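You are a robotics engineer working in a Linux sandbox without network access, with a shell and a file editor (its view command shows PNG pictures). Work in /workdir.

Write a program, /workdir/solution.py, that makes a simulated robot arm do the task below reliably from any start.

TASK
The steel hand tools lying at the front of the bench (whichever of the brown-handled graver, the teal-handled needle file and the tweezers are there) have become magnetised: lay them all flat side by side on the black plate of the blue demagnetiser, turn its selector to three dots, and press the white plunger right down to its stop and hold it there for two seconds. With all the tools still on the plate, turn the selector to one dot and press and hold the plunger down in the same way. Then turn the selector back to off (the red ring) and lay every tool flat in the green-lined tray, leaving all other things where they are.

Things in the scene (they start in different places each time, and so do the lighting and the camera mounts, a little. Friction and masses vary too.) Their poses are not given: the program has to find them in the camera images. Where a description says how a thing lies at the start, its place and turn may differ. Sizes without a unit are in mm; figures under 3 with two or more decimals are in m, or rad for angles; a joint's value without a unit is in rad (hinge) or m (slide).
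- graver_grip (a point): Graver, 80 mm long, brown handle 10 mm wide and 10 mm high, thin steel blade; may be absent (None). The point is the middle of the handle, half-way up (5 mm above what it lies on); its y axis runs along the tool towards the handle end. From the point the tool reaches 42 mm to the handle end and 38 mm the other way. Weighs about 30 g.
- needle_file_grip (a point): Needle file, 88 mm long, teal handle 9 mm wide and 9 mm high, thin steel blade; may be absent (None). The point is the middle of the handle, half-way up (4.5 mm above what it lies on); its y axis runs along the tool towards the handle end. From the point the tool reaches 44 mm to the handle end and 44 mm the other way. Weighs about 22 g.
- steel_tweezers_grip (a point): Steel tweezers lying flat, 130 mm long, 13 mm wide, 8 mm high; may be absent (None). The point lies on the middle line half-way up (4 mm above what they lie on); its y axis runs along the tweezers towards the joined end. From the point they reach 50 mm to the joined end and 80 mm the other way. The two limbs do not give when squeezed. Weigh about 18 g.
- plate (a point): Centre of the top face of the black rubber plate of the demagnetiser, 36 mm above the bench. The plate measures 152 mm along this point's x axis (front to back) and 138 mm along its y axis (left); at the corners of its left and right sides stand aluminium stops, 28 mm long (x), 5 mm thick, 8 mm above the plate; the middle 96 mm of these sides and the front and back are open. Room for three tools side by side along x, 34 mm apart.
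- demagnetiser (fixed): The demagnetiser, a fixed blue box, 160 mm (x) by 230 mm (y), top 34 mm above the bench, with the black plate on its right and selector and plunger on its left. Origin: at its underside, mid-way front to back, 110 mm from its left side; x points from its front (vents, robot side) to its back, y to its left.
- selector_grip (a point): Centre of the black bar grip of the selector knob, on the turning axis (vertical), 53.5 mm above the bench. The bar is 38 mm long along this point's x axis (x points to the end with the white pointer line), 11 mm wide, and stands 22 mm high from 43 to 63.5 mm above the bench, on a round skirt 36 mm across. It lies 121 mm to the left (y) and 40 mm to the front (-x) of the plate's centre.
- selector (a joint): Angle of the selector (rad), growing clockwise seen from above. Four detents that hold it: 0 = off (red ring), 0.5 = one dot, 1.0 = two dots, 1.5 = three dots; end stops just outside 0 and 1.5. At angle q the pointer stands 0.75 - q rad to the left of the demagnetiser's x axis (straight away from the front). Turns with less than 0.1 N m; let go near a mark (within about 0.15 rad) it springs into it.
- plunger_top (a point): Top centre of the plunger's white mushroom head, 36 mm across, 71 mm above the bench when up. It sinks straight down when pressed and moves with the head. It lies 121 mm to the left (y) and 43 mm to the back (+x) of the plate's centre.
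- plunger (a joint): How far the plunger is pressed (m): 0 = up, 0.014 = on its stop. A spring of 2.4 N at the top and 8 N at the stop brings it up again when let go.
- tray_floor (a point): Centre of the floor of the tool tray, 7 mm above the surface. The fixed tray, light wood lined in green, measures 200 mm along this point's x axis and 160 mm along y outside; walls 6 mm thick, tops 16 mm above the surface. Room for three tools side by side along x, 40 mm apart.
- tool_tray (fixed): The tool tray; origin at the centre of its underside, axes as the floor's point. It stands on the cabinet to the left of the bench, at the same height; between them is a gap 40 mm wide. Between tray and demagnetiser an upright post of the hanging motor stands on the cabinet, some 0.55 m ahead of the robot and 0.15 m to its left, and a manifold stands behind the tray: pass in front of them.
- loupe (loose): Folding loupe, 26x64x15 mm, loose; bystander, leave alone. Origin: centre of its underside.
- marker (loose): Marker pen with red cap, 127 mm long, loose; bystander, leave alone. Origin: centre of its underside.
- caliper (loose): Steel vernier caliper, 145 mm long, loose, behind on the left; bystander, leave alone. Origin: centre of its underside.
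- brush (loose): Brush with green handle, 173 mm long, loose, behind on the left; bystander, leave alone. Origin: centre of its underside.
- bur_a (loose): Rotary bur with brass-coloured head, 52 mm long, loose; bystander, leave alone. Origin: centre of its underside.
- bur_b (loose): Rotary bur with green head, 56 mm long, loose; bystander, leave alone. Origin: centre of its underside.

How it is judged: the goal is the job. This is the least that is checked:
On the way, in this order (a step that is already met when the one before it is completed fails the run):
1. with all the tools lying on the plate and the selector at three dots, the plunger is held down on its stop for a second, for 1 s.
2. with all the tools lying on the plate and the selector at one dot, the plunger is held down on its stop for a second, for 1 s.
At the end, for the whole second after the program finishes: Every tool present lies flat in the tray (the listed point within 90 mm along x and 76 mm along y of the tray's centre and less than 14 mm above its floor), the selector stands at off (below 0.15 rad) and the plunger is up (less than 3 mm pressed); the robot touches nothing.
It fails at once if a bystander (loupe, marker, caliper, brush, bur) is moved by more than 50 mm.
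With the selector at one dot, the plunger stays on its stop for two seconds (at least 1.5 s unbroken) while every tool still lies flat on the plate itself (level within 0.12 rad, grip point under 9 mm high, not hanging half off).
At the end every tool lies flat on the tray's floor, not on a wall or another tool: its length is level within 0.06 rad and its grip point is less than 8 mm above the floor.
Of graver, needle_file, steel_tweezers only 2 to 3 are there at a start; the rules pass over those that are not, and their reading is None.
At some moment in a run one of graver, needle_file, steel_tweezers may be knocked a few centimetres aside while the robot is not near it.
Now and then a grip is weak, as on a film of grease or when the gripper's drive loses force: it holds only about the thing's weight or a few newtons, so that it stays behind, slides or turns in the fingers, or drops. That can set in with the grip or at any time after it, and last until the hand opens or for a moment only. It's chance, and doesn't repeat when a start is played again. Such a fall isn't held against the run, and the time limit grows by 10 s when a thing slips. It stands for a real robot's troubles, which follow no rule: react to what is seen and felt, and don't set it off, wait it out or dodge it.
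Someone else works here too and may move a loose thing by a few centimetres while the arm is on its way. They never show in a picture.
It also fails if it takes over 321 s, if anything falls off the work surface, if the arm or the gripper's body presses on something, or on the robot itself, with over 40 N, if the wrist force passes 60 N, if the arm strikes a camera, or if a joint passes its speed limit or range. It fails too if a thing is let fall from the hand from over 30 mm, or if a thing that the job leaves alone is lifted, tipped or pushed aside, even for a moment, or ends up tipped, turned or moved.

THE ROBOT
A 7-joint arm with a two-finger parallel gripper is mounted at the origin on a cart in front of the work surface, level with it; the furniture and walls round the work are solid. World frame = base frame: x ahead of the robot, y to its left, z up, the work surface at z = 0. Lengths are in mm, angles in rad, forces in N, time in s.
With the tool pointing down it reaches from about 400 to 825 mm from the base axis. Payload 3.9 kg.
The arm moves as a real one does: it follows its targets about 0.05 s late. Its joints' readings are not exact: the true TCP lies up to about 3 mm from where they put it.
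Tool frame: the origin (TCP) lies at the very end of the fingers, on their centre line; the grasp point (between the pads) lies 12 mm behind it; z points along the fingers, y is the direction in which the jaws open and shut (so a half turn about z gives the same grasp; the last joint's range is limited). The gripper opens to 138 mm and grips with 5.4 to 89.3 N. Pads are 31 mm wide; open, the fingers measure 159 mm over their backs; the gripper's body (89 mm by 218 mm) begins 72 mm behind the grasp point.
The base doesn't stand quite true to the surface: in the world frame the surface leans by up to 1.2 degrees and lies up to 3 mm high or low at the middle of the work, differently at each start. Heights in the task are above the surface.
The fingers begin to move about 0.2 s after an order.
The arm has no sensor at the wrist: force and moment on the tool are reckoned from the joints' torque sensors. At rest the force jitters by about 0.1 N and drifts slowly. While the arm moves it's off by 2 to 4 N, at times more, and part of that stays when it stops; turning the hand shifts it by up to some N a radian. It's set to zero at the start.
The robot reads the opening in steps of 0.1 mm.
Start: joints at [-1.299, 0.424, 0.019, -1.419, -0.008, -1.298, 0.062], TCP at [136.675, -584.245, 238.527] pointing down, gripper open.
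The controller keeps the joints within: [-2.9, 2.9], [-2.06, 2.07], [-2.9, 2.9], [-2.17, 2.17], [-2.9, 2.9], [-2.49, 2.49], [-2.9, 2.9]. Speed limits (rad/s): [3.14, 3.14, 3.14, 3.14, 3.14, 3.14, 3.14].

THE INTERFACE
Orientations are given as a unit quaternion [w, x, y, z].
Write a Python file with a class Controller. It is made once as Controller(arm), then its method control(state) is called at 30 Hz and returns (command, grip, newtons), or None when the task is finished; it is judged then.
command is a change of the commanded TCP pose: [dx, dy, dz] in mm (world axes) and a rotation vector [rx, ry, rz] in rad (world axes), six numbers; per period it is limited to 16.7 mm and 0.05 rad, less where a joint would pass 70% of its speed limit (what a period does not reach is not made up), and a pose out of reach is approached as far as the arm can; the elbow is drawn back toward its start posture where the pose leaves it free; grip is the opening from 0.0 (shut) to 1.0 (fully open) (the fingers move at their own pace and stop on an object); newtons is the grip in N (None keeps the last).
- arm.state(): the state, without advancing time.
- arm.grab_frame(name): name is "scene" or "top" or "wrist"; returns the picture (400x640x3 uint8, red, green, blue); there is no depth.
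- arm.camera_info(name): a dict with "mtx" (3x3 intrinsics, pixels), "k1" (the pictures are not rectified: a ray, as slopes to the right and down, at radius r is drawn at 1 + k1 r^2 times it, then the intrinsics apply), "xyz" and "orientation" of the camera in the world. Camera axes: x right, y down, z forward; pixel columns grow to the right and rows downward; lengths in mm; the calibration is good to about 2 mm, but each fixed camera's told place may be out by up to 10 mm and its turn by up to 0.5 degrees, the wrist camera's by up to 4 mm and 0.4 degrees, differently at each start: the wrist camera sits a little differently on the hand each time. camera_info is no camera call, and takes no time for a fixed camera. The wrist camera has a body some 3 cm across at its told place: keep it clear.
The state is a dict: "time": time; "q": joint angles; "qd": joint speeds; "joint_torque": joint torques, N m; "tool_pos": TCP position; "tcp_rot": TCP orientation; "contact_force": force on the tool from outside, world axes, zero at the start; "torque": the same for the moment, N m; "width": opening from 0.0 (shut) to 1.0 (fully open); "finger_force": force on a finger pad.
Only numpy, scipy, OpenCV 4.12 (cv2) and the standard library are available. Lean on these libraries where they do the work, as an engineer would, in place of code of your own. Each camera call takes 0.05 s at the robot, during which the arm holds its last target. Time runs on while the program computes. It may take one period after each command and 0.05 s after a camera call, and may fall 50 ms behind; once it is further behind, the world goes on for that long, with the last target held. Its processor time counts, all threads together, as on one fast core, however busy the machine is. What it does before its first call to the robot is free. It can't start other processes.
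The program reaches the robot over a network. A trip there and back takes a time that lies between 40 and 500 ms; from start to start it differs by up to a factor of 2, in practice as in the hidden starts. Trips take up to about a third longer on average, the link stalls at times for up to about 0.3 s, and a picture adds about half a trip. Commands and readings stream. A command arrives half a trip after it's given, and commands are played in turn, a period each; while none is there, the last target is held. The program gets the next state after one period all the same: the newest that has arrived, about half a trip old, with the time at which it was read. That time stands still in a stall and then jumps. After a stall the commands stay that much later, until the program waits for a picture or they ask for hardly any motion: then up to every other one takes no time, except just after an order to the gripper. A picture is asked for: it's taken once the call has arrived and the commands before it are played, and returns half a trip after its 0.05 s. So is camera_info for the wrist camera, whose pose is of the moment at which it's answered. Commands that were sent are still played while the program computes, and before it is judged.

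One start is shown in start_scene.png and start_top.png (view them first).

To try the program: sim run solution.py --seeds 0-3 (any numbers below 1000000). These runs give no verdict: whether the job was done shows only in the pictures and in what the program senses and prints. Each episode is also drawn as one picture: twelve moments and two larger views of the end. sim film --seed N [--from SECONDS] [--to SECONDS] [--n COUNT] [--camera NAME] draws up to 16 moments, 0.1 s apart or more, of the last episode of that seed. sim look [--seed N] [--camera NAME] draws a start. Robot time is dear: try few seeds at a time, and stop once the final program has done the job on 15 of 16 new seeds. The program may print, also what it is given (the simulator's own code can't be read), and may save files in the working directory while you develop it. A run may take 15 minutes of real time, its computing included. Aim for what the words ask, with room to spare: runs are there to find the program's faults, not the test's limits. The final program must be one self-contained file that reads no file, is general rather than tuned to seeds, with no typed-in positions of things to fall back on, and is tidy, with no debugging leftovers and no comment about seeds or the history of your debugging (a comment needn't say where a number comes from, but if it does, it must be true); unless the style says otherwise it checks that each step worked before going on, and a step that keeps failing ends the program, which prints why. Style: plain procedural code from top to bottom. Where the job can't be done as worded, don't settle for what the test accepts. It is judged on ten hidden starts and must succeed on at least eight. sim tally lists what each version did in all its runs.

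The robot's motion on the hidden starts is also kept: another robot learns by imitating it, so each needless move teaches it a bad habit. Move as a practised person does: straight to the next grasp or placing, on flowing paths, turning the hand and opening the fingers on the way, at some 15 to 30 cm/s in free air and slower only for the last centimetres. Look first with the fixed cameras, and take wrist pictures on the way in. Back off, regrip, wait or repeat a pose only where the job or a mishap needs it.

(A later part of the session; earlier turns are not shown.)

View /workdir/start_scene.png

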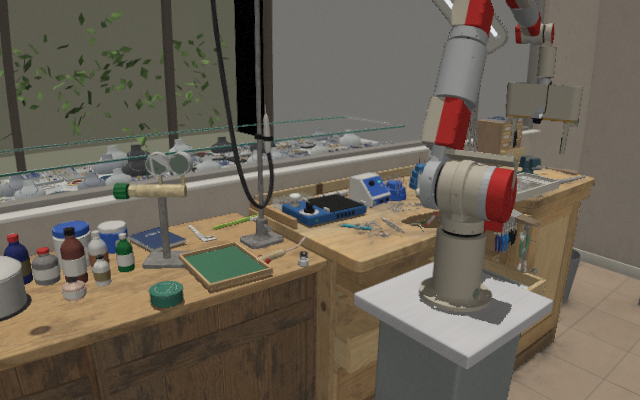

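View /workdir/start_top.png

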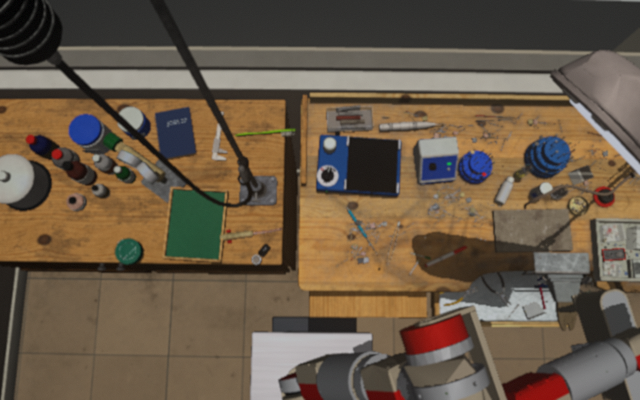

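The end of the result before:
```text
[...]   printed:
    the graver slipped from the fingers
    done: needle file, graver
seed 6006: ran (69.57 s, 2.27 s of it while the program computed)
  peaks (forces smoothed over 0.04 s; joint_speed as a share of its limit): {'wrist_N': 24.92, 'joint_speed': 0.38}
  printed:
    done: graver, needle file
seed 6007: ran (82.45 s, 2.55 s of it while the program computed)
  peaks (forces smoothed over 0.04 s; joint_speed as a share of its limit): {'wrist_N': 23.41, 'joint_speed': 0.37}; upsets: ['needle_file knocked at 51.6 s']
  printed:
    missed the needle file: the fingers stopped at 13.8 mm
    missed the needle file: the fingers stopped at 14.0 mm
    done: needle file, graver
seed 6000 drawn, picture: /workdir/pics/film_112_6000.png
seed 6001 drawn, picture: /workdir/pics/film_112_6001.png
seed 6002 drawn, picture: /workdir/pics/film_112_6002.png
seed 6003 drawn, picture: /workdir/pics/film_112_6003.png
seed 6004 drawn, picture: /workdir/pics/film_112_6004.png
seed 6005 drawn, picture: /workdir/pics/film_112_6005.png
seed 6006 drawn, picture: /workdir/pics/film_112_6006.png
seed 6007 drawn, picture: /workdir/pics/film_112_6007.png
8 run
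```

```bash
cd /workdir && cat > fin.py <<'E'
import re,cv2,numpy as np
ims=[]
for s,p in re.findall(r'seed (\d+) drawn, picture: (\S+)',open('out.txt').read()):
    im=cv2.imread(p)[675:]; a=im[:380,60:540]; b=cv2.resize(im[110:345,760:1080],(517,380),interpolation=cv2.INTER_CUBIC); c=np.hstack([a,b]); cv2.putText(c,s,(10,370),0,.8,(0,255,255),2); ims.append(c)
cv2.imwrite('a.png',np.vstack([np.hstack(ims[i:i+2]) for i in range(0,len(ims),2)]))
E
python3 fin.py; sim film --seed 6007 --from 58 --to 75 --n 9 --camera wrist
```

View /workdir/a.png

```text
picture: /workdir/pics/part_6_6007.png
```

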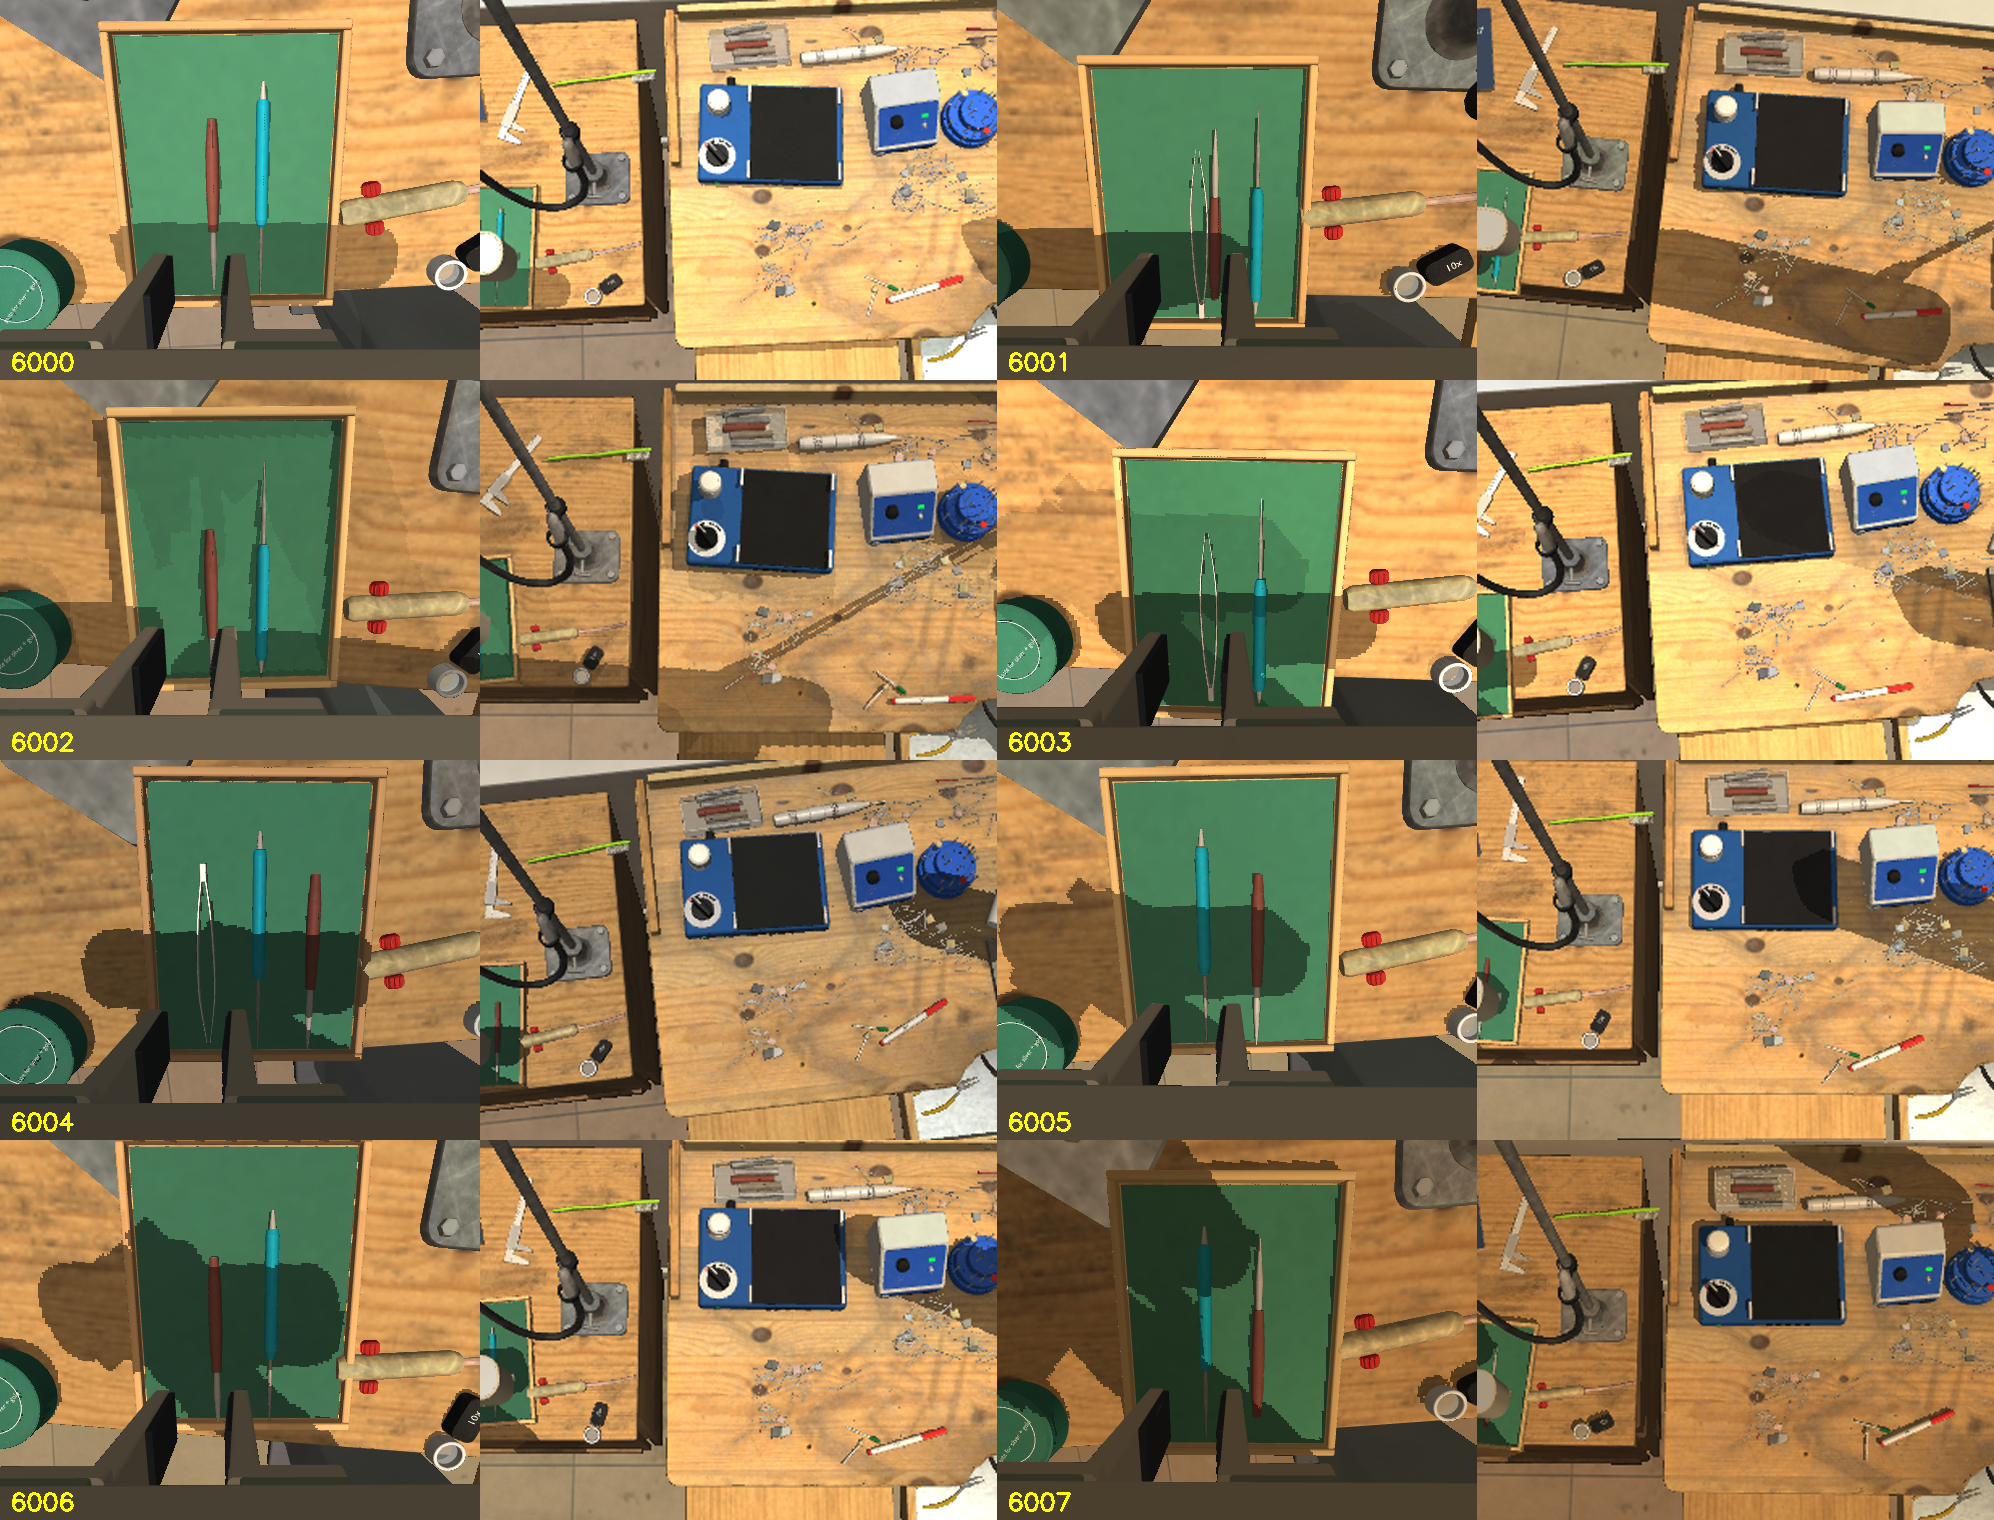

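View /workdir/pics/part_6_6007.png

```bash
cd /workdir && sim run solution.py --seeds 6008-6015 2>&1 | tee out.txt; python3 fin.py
```

View /workdir/a.png

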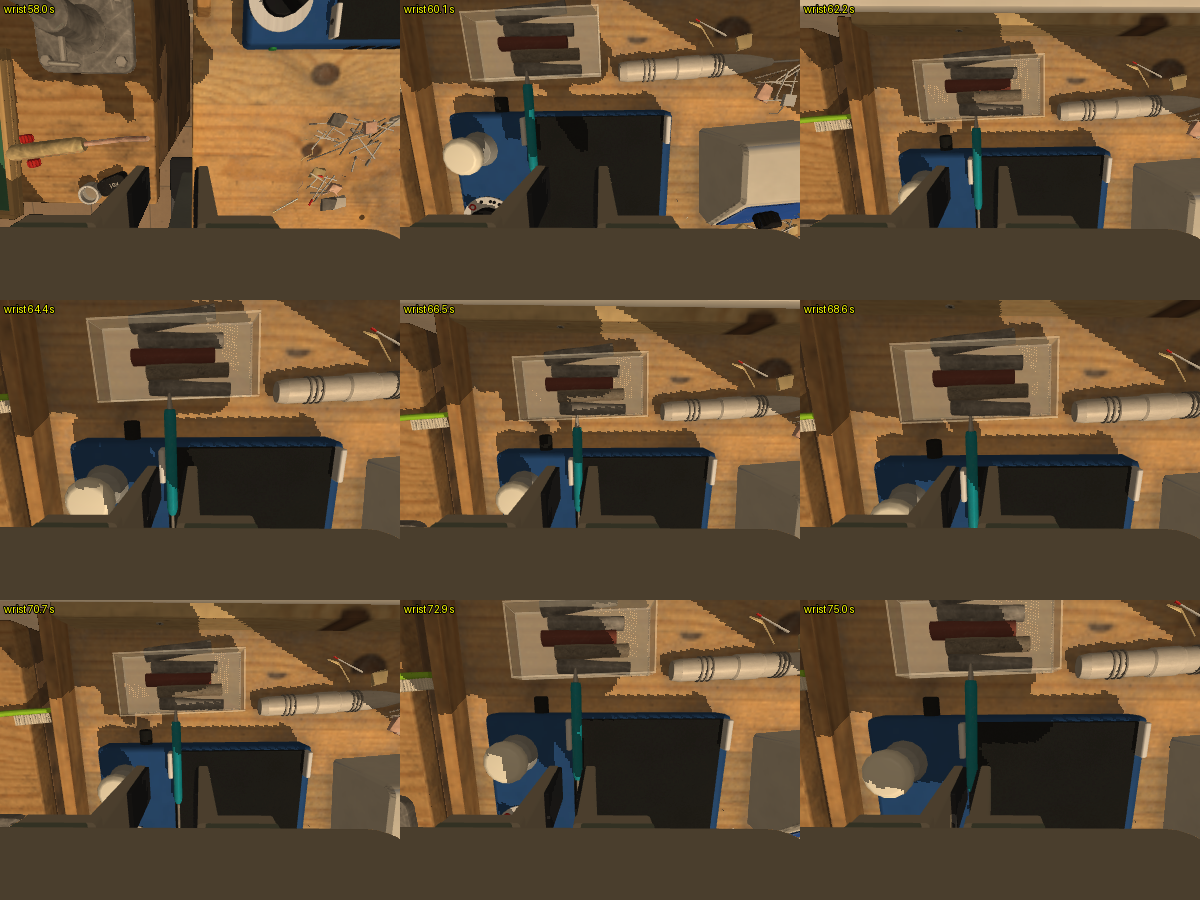

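```text
seed 6008: ran (86.6 s, 2.48 s of it while the program computed)
  peaks (forces smoothed over 0.04 s; joint_speed as a share of its limit): {'wrist_N': 23.18, 'joint_speed': 0.37}; upsets: ['needle_file knocked at 57.4 s']
  printed:
    done: tweezers, needle file, graver
seed 6009: ran (105.35 s, 10.19 s of it while the program computed)
  peaks (forces smoothed over 0.04 s; joint_speed as a share of its limit): {'wrist_N': 20.74, 'joint_speed': 0.4}; upsets: ['steel_tweezers knocked at 62.5 s']
  printed:
    the tweezers is not where it was
    the tweezers is not where it was
    the tweezers is not where it was
    the tweezers is not where it was
    the tweezers is not where it was
    stopped: the tweezers could not be brought to the tray
seed 6010: ran (70.79 s, 3.47 s of it while the program computed)
  peaks (forces smoothed over 0.04 s; joint_speed as a share of its limit): {'wrist_N': 19.05, 'joint_speed': 0.49}; upsets: ['graver was moved 23 mm at 3.2 s', 'steel_tweezers knocked at 51.1 s']
  printed:
    the tweezers is not where it was
    done: tweezers, graver
seed 6011: ran (103.08 s, 3.96 s of it while the program computed)
  peaks (forces smoothed over 0.04 s; joint_speed as a share of its limit): {'wrist_N': 20.53, 'joint_speed': 0.41}; upsets: ['graver was moved 17 mm at 2.1 s', 'steel_tweezers knocked at 28.1 s']
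  printed:
    the needle file slipped from the fingers
    the tweezers does not lie properly on the plate
    done: tweezers, needle file, graver
seed 6012: ran (80.41 s, 3.84 s of it while the program computed)
  peaks (forces smoothed over 0.04 s; joint_speed as a share of its limit): {'wrist_N': 20.21, 'joint_speed': 0.46}; upsets: ['graver knocked at 61.7 s']
  printed:
    done: tweezers, graver, needle file
seed 6013: ran (98.05 s, 3.55 s of it while the program computed)
  peaks (forces smoothed over 0.04 s; joint_speed as a share of its limit): {'wrist_N': 23.16, 'joint_speed': 0.47}; upsets: ['graver was moved 26 mm at 2.8 s', 'steel_tweezers knocked at 60.2 s']
  printed:
    the tweezers does not lie properly on the tray
    done: tweezers, needle file, graver
seed 6014: ran (72.8 s, 3.16 s of it while the program computed)
  peaks (forces smoothed over 0.04 s; joint_speed as a share of its limit): {'wrist_N': 22.89, 'joint_speed': 0.36}; upsets: ['steel_tweezers knocked at 53.1 s']
  printed:
    done: tweezers, needle file
seed 6015: ran (70.85 s, 2.48 s of it while the program computed)
  peaks (forces smoothed over 0.04 s; joint_speed as a share of its limit): {'wrist_N': 19.47, 'joint_speed': 0.37}
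  printed:
    done: tweezers, needle file
seed 6008 drawn, picture: /workdir/pics/film_120_6008.png
seed 6009 drawn, picture: /workdir/pics/film_120_6009.png
seed 6010 drawn, picture: /workdir/pics/film_120_6010.png
seed 6011 drawn, picture: /workdir/pics/film_120_6011.png
seed 6012 drawn, picture: /workdir/pics/film_120_6012.png
seed 6013 drawn, picture: /workdir/pics/film_120_6013.png
seed 6014 drawn, picture: /workdir/pics/film_120_6014.png
seed 6015 drawn, picture: /workdir/pics/film_120_6015.png
8 run
```

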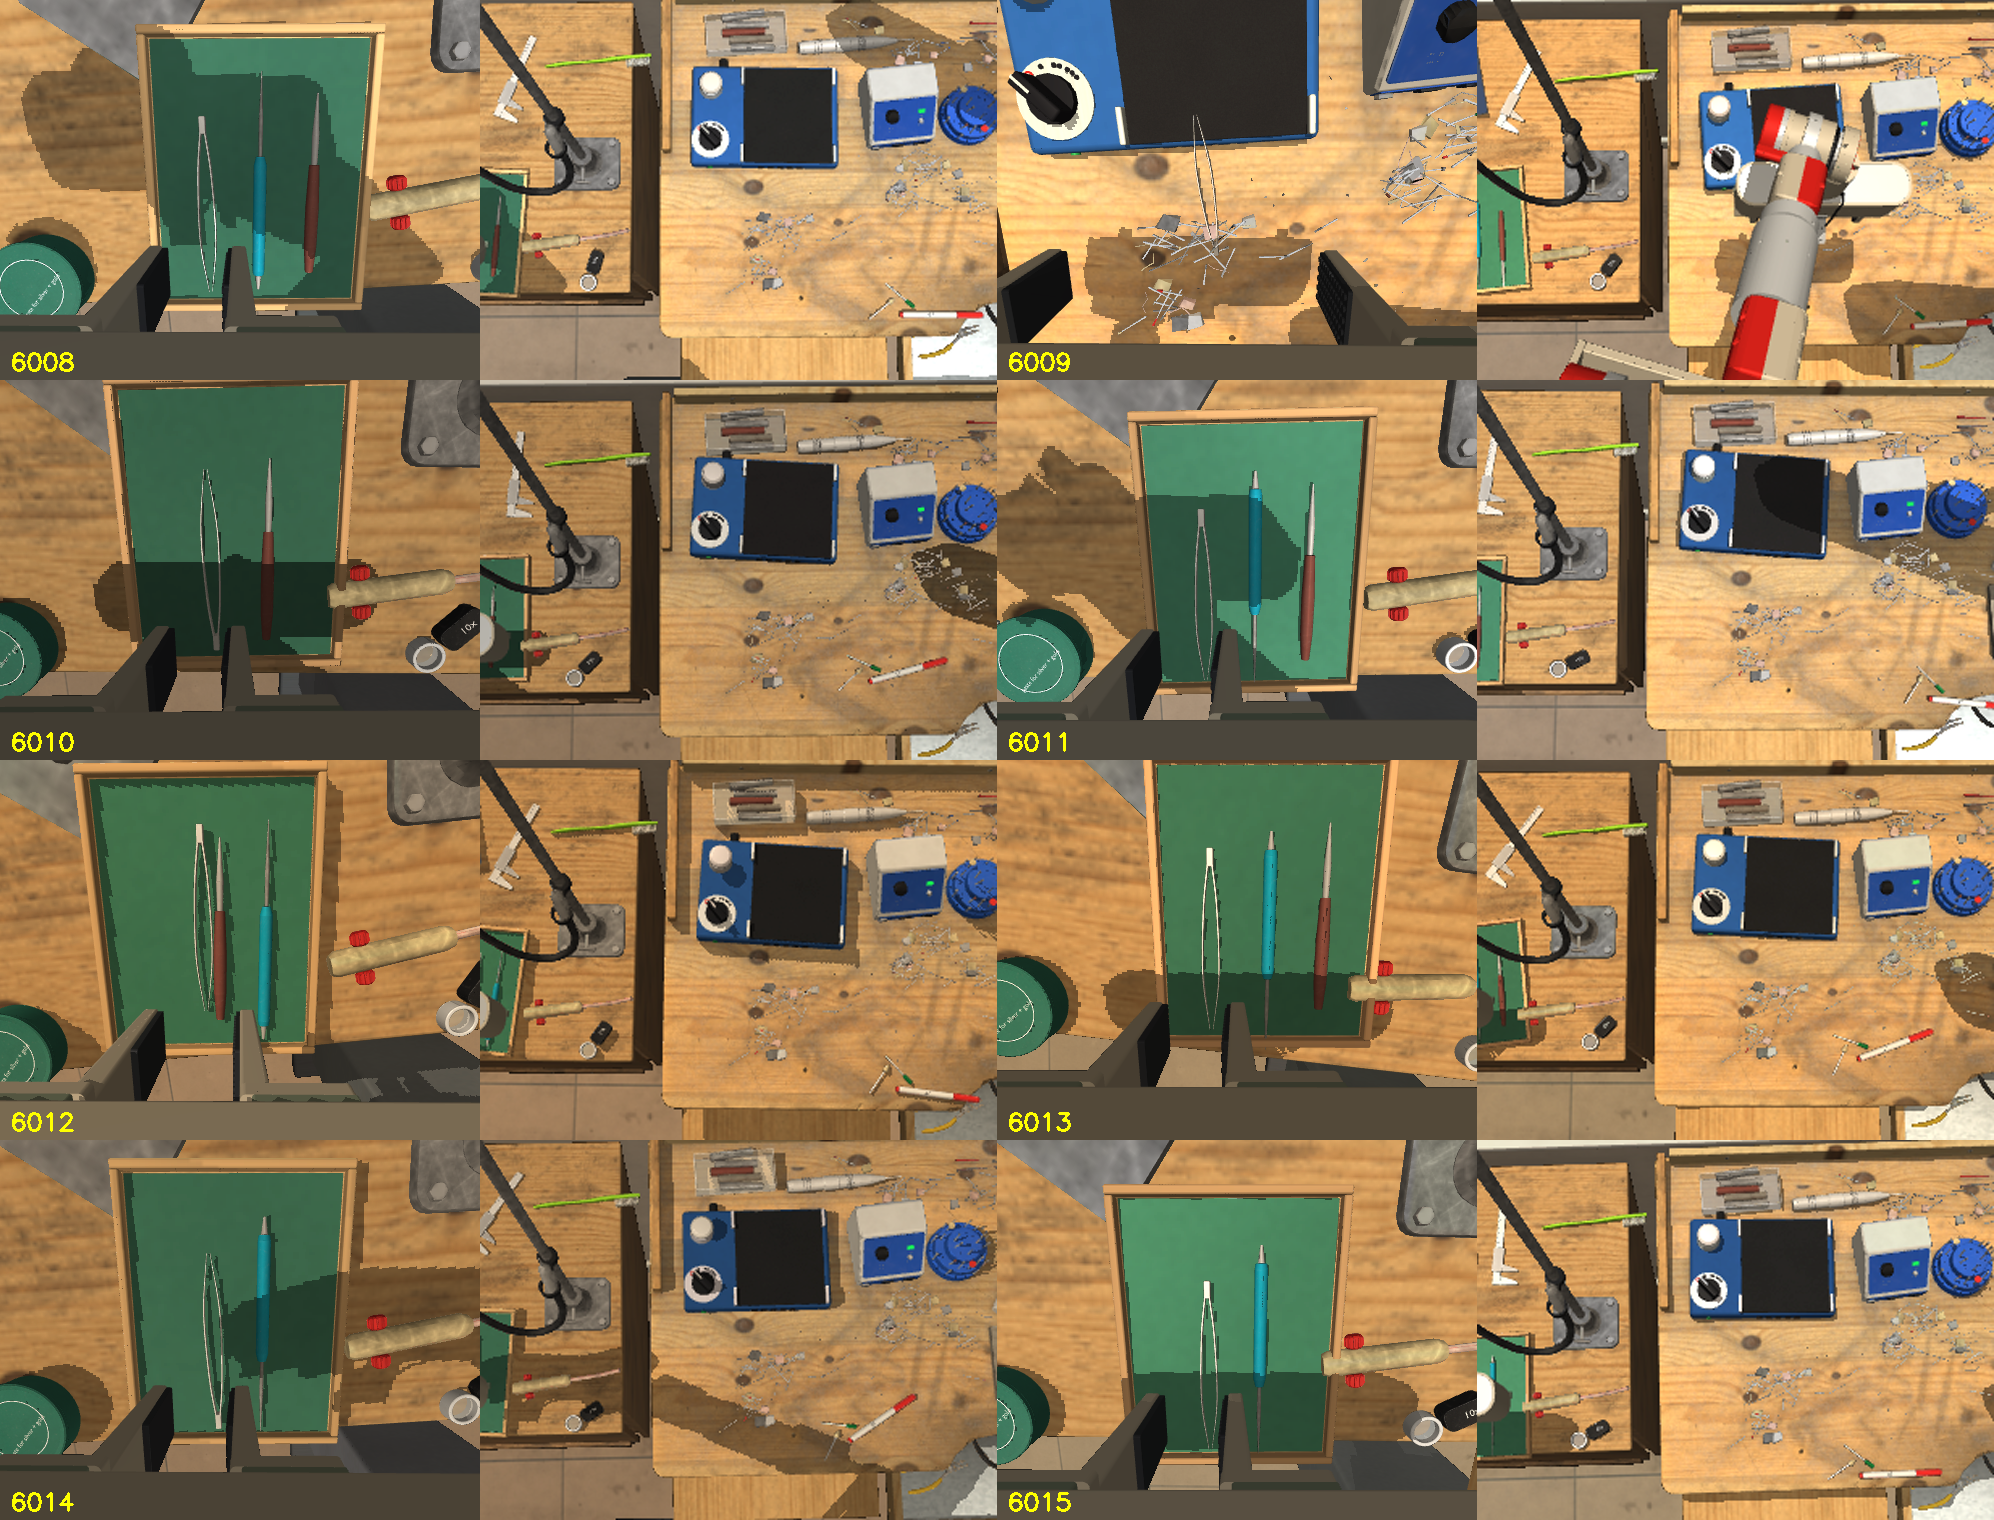

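```bash
cd /workdir && sim tally | tail -25; grep -n -i -E 'seed|pickle|open\(|imwrite|TODO' solution.py; wc -l solution.py
```

```text
versions 1-15: 59 runs
version 16, solution.py: 9 runs, on seeds 1003,2000-2007; peak wrist force 23 N, highest fall 1 mm, largest shift of a thing to be left alone 0 mm
version 17, dev.py: 1 runs, on seeds 2000; peak wrist force 19 N, highest fall 0 mm, largest shift of a thing to be left alone 0 mm
version 18, solution.py: 9 runs, on seeds 2000,3000-3007; peak wrist force 36 N, highest fall 25 mm, largest shift of a thing to be left alone 0 mm
version 19, dev.py: 1 runs, on seeds 3006; peak wrist force 20 N, highest fall 0 mm, largest shift of a thing to be left alone 0 mm
version 20, dev2.py: 1 runs, on seeds 2000; peak wrist force 26 N, highest fall 0 mm, largest shift of a thing to be left alone 0 mm
version 21, dev.py: 2 runs, on seeds 2000,3006; peak wrist force 34 N, highest fall 0 mm, largest shift of a thing to be left alone 0 mm
version 22, dev.py: 3 runs, on seeds 2000,3006,4003; peak wrist force 26 N, highest fall 11 mm, largest shift of a thing to be left alone 0 mm
version 23, solution.py: 8 runs, on seeds 4000-4007; peak wrist force 25 N, highest fall 8 mm, largest shift of a thing to be left alone 0 mm
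version 24, dev.py: 1 runs, on seeds 4003; peak wrist force 24 N, highest fall 8 mm, largest shift of a thing to be left alone 0 mm
version 25, solution.py: 8 runs, on seeds 5000-5007; peak wrist force 24 N, highest fall 0 mm, largest shift of a thing to be left alone 0 mm
version 26, dev.py: 1 runs, on seeds 5007; peak wrist force 19 N, highest fall 0 mm, largest shift of a thing to be left alone 0 mm
version 27, solution.py as it stands: 17 runs, on seeds 5007,6000-6015; peak wrist force 26 N, highest fall 9 mm, largest shift of a thing to be left alone 0 mm
1114 solution.py
```

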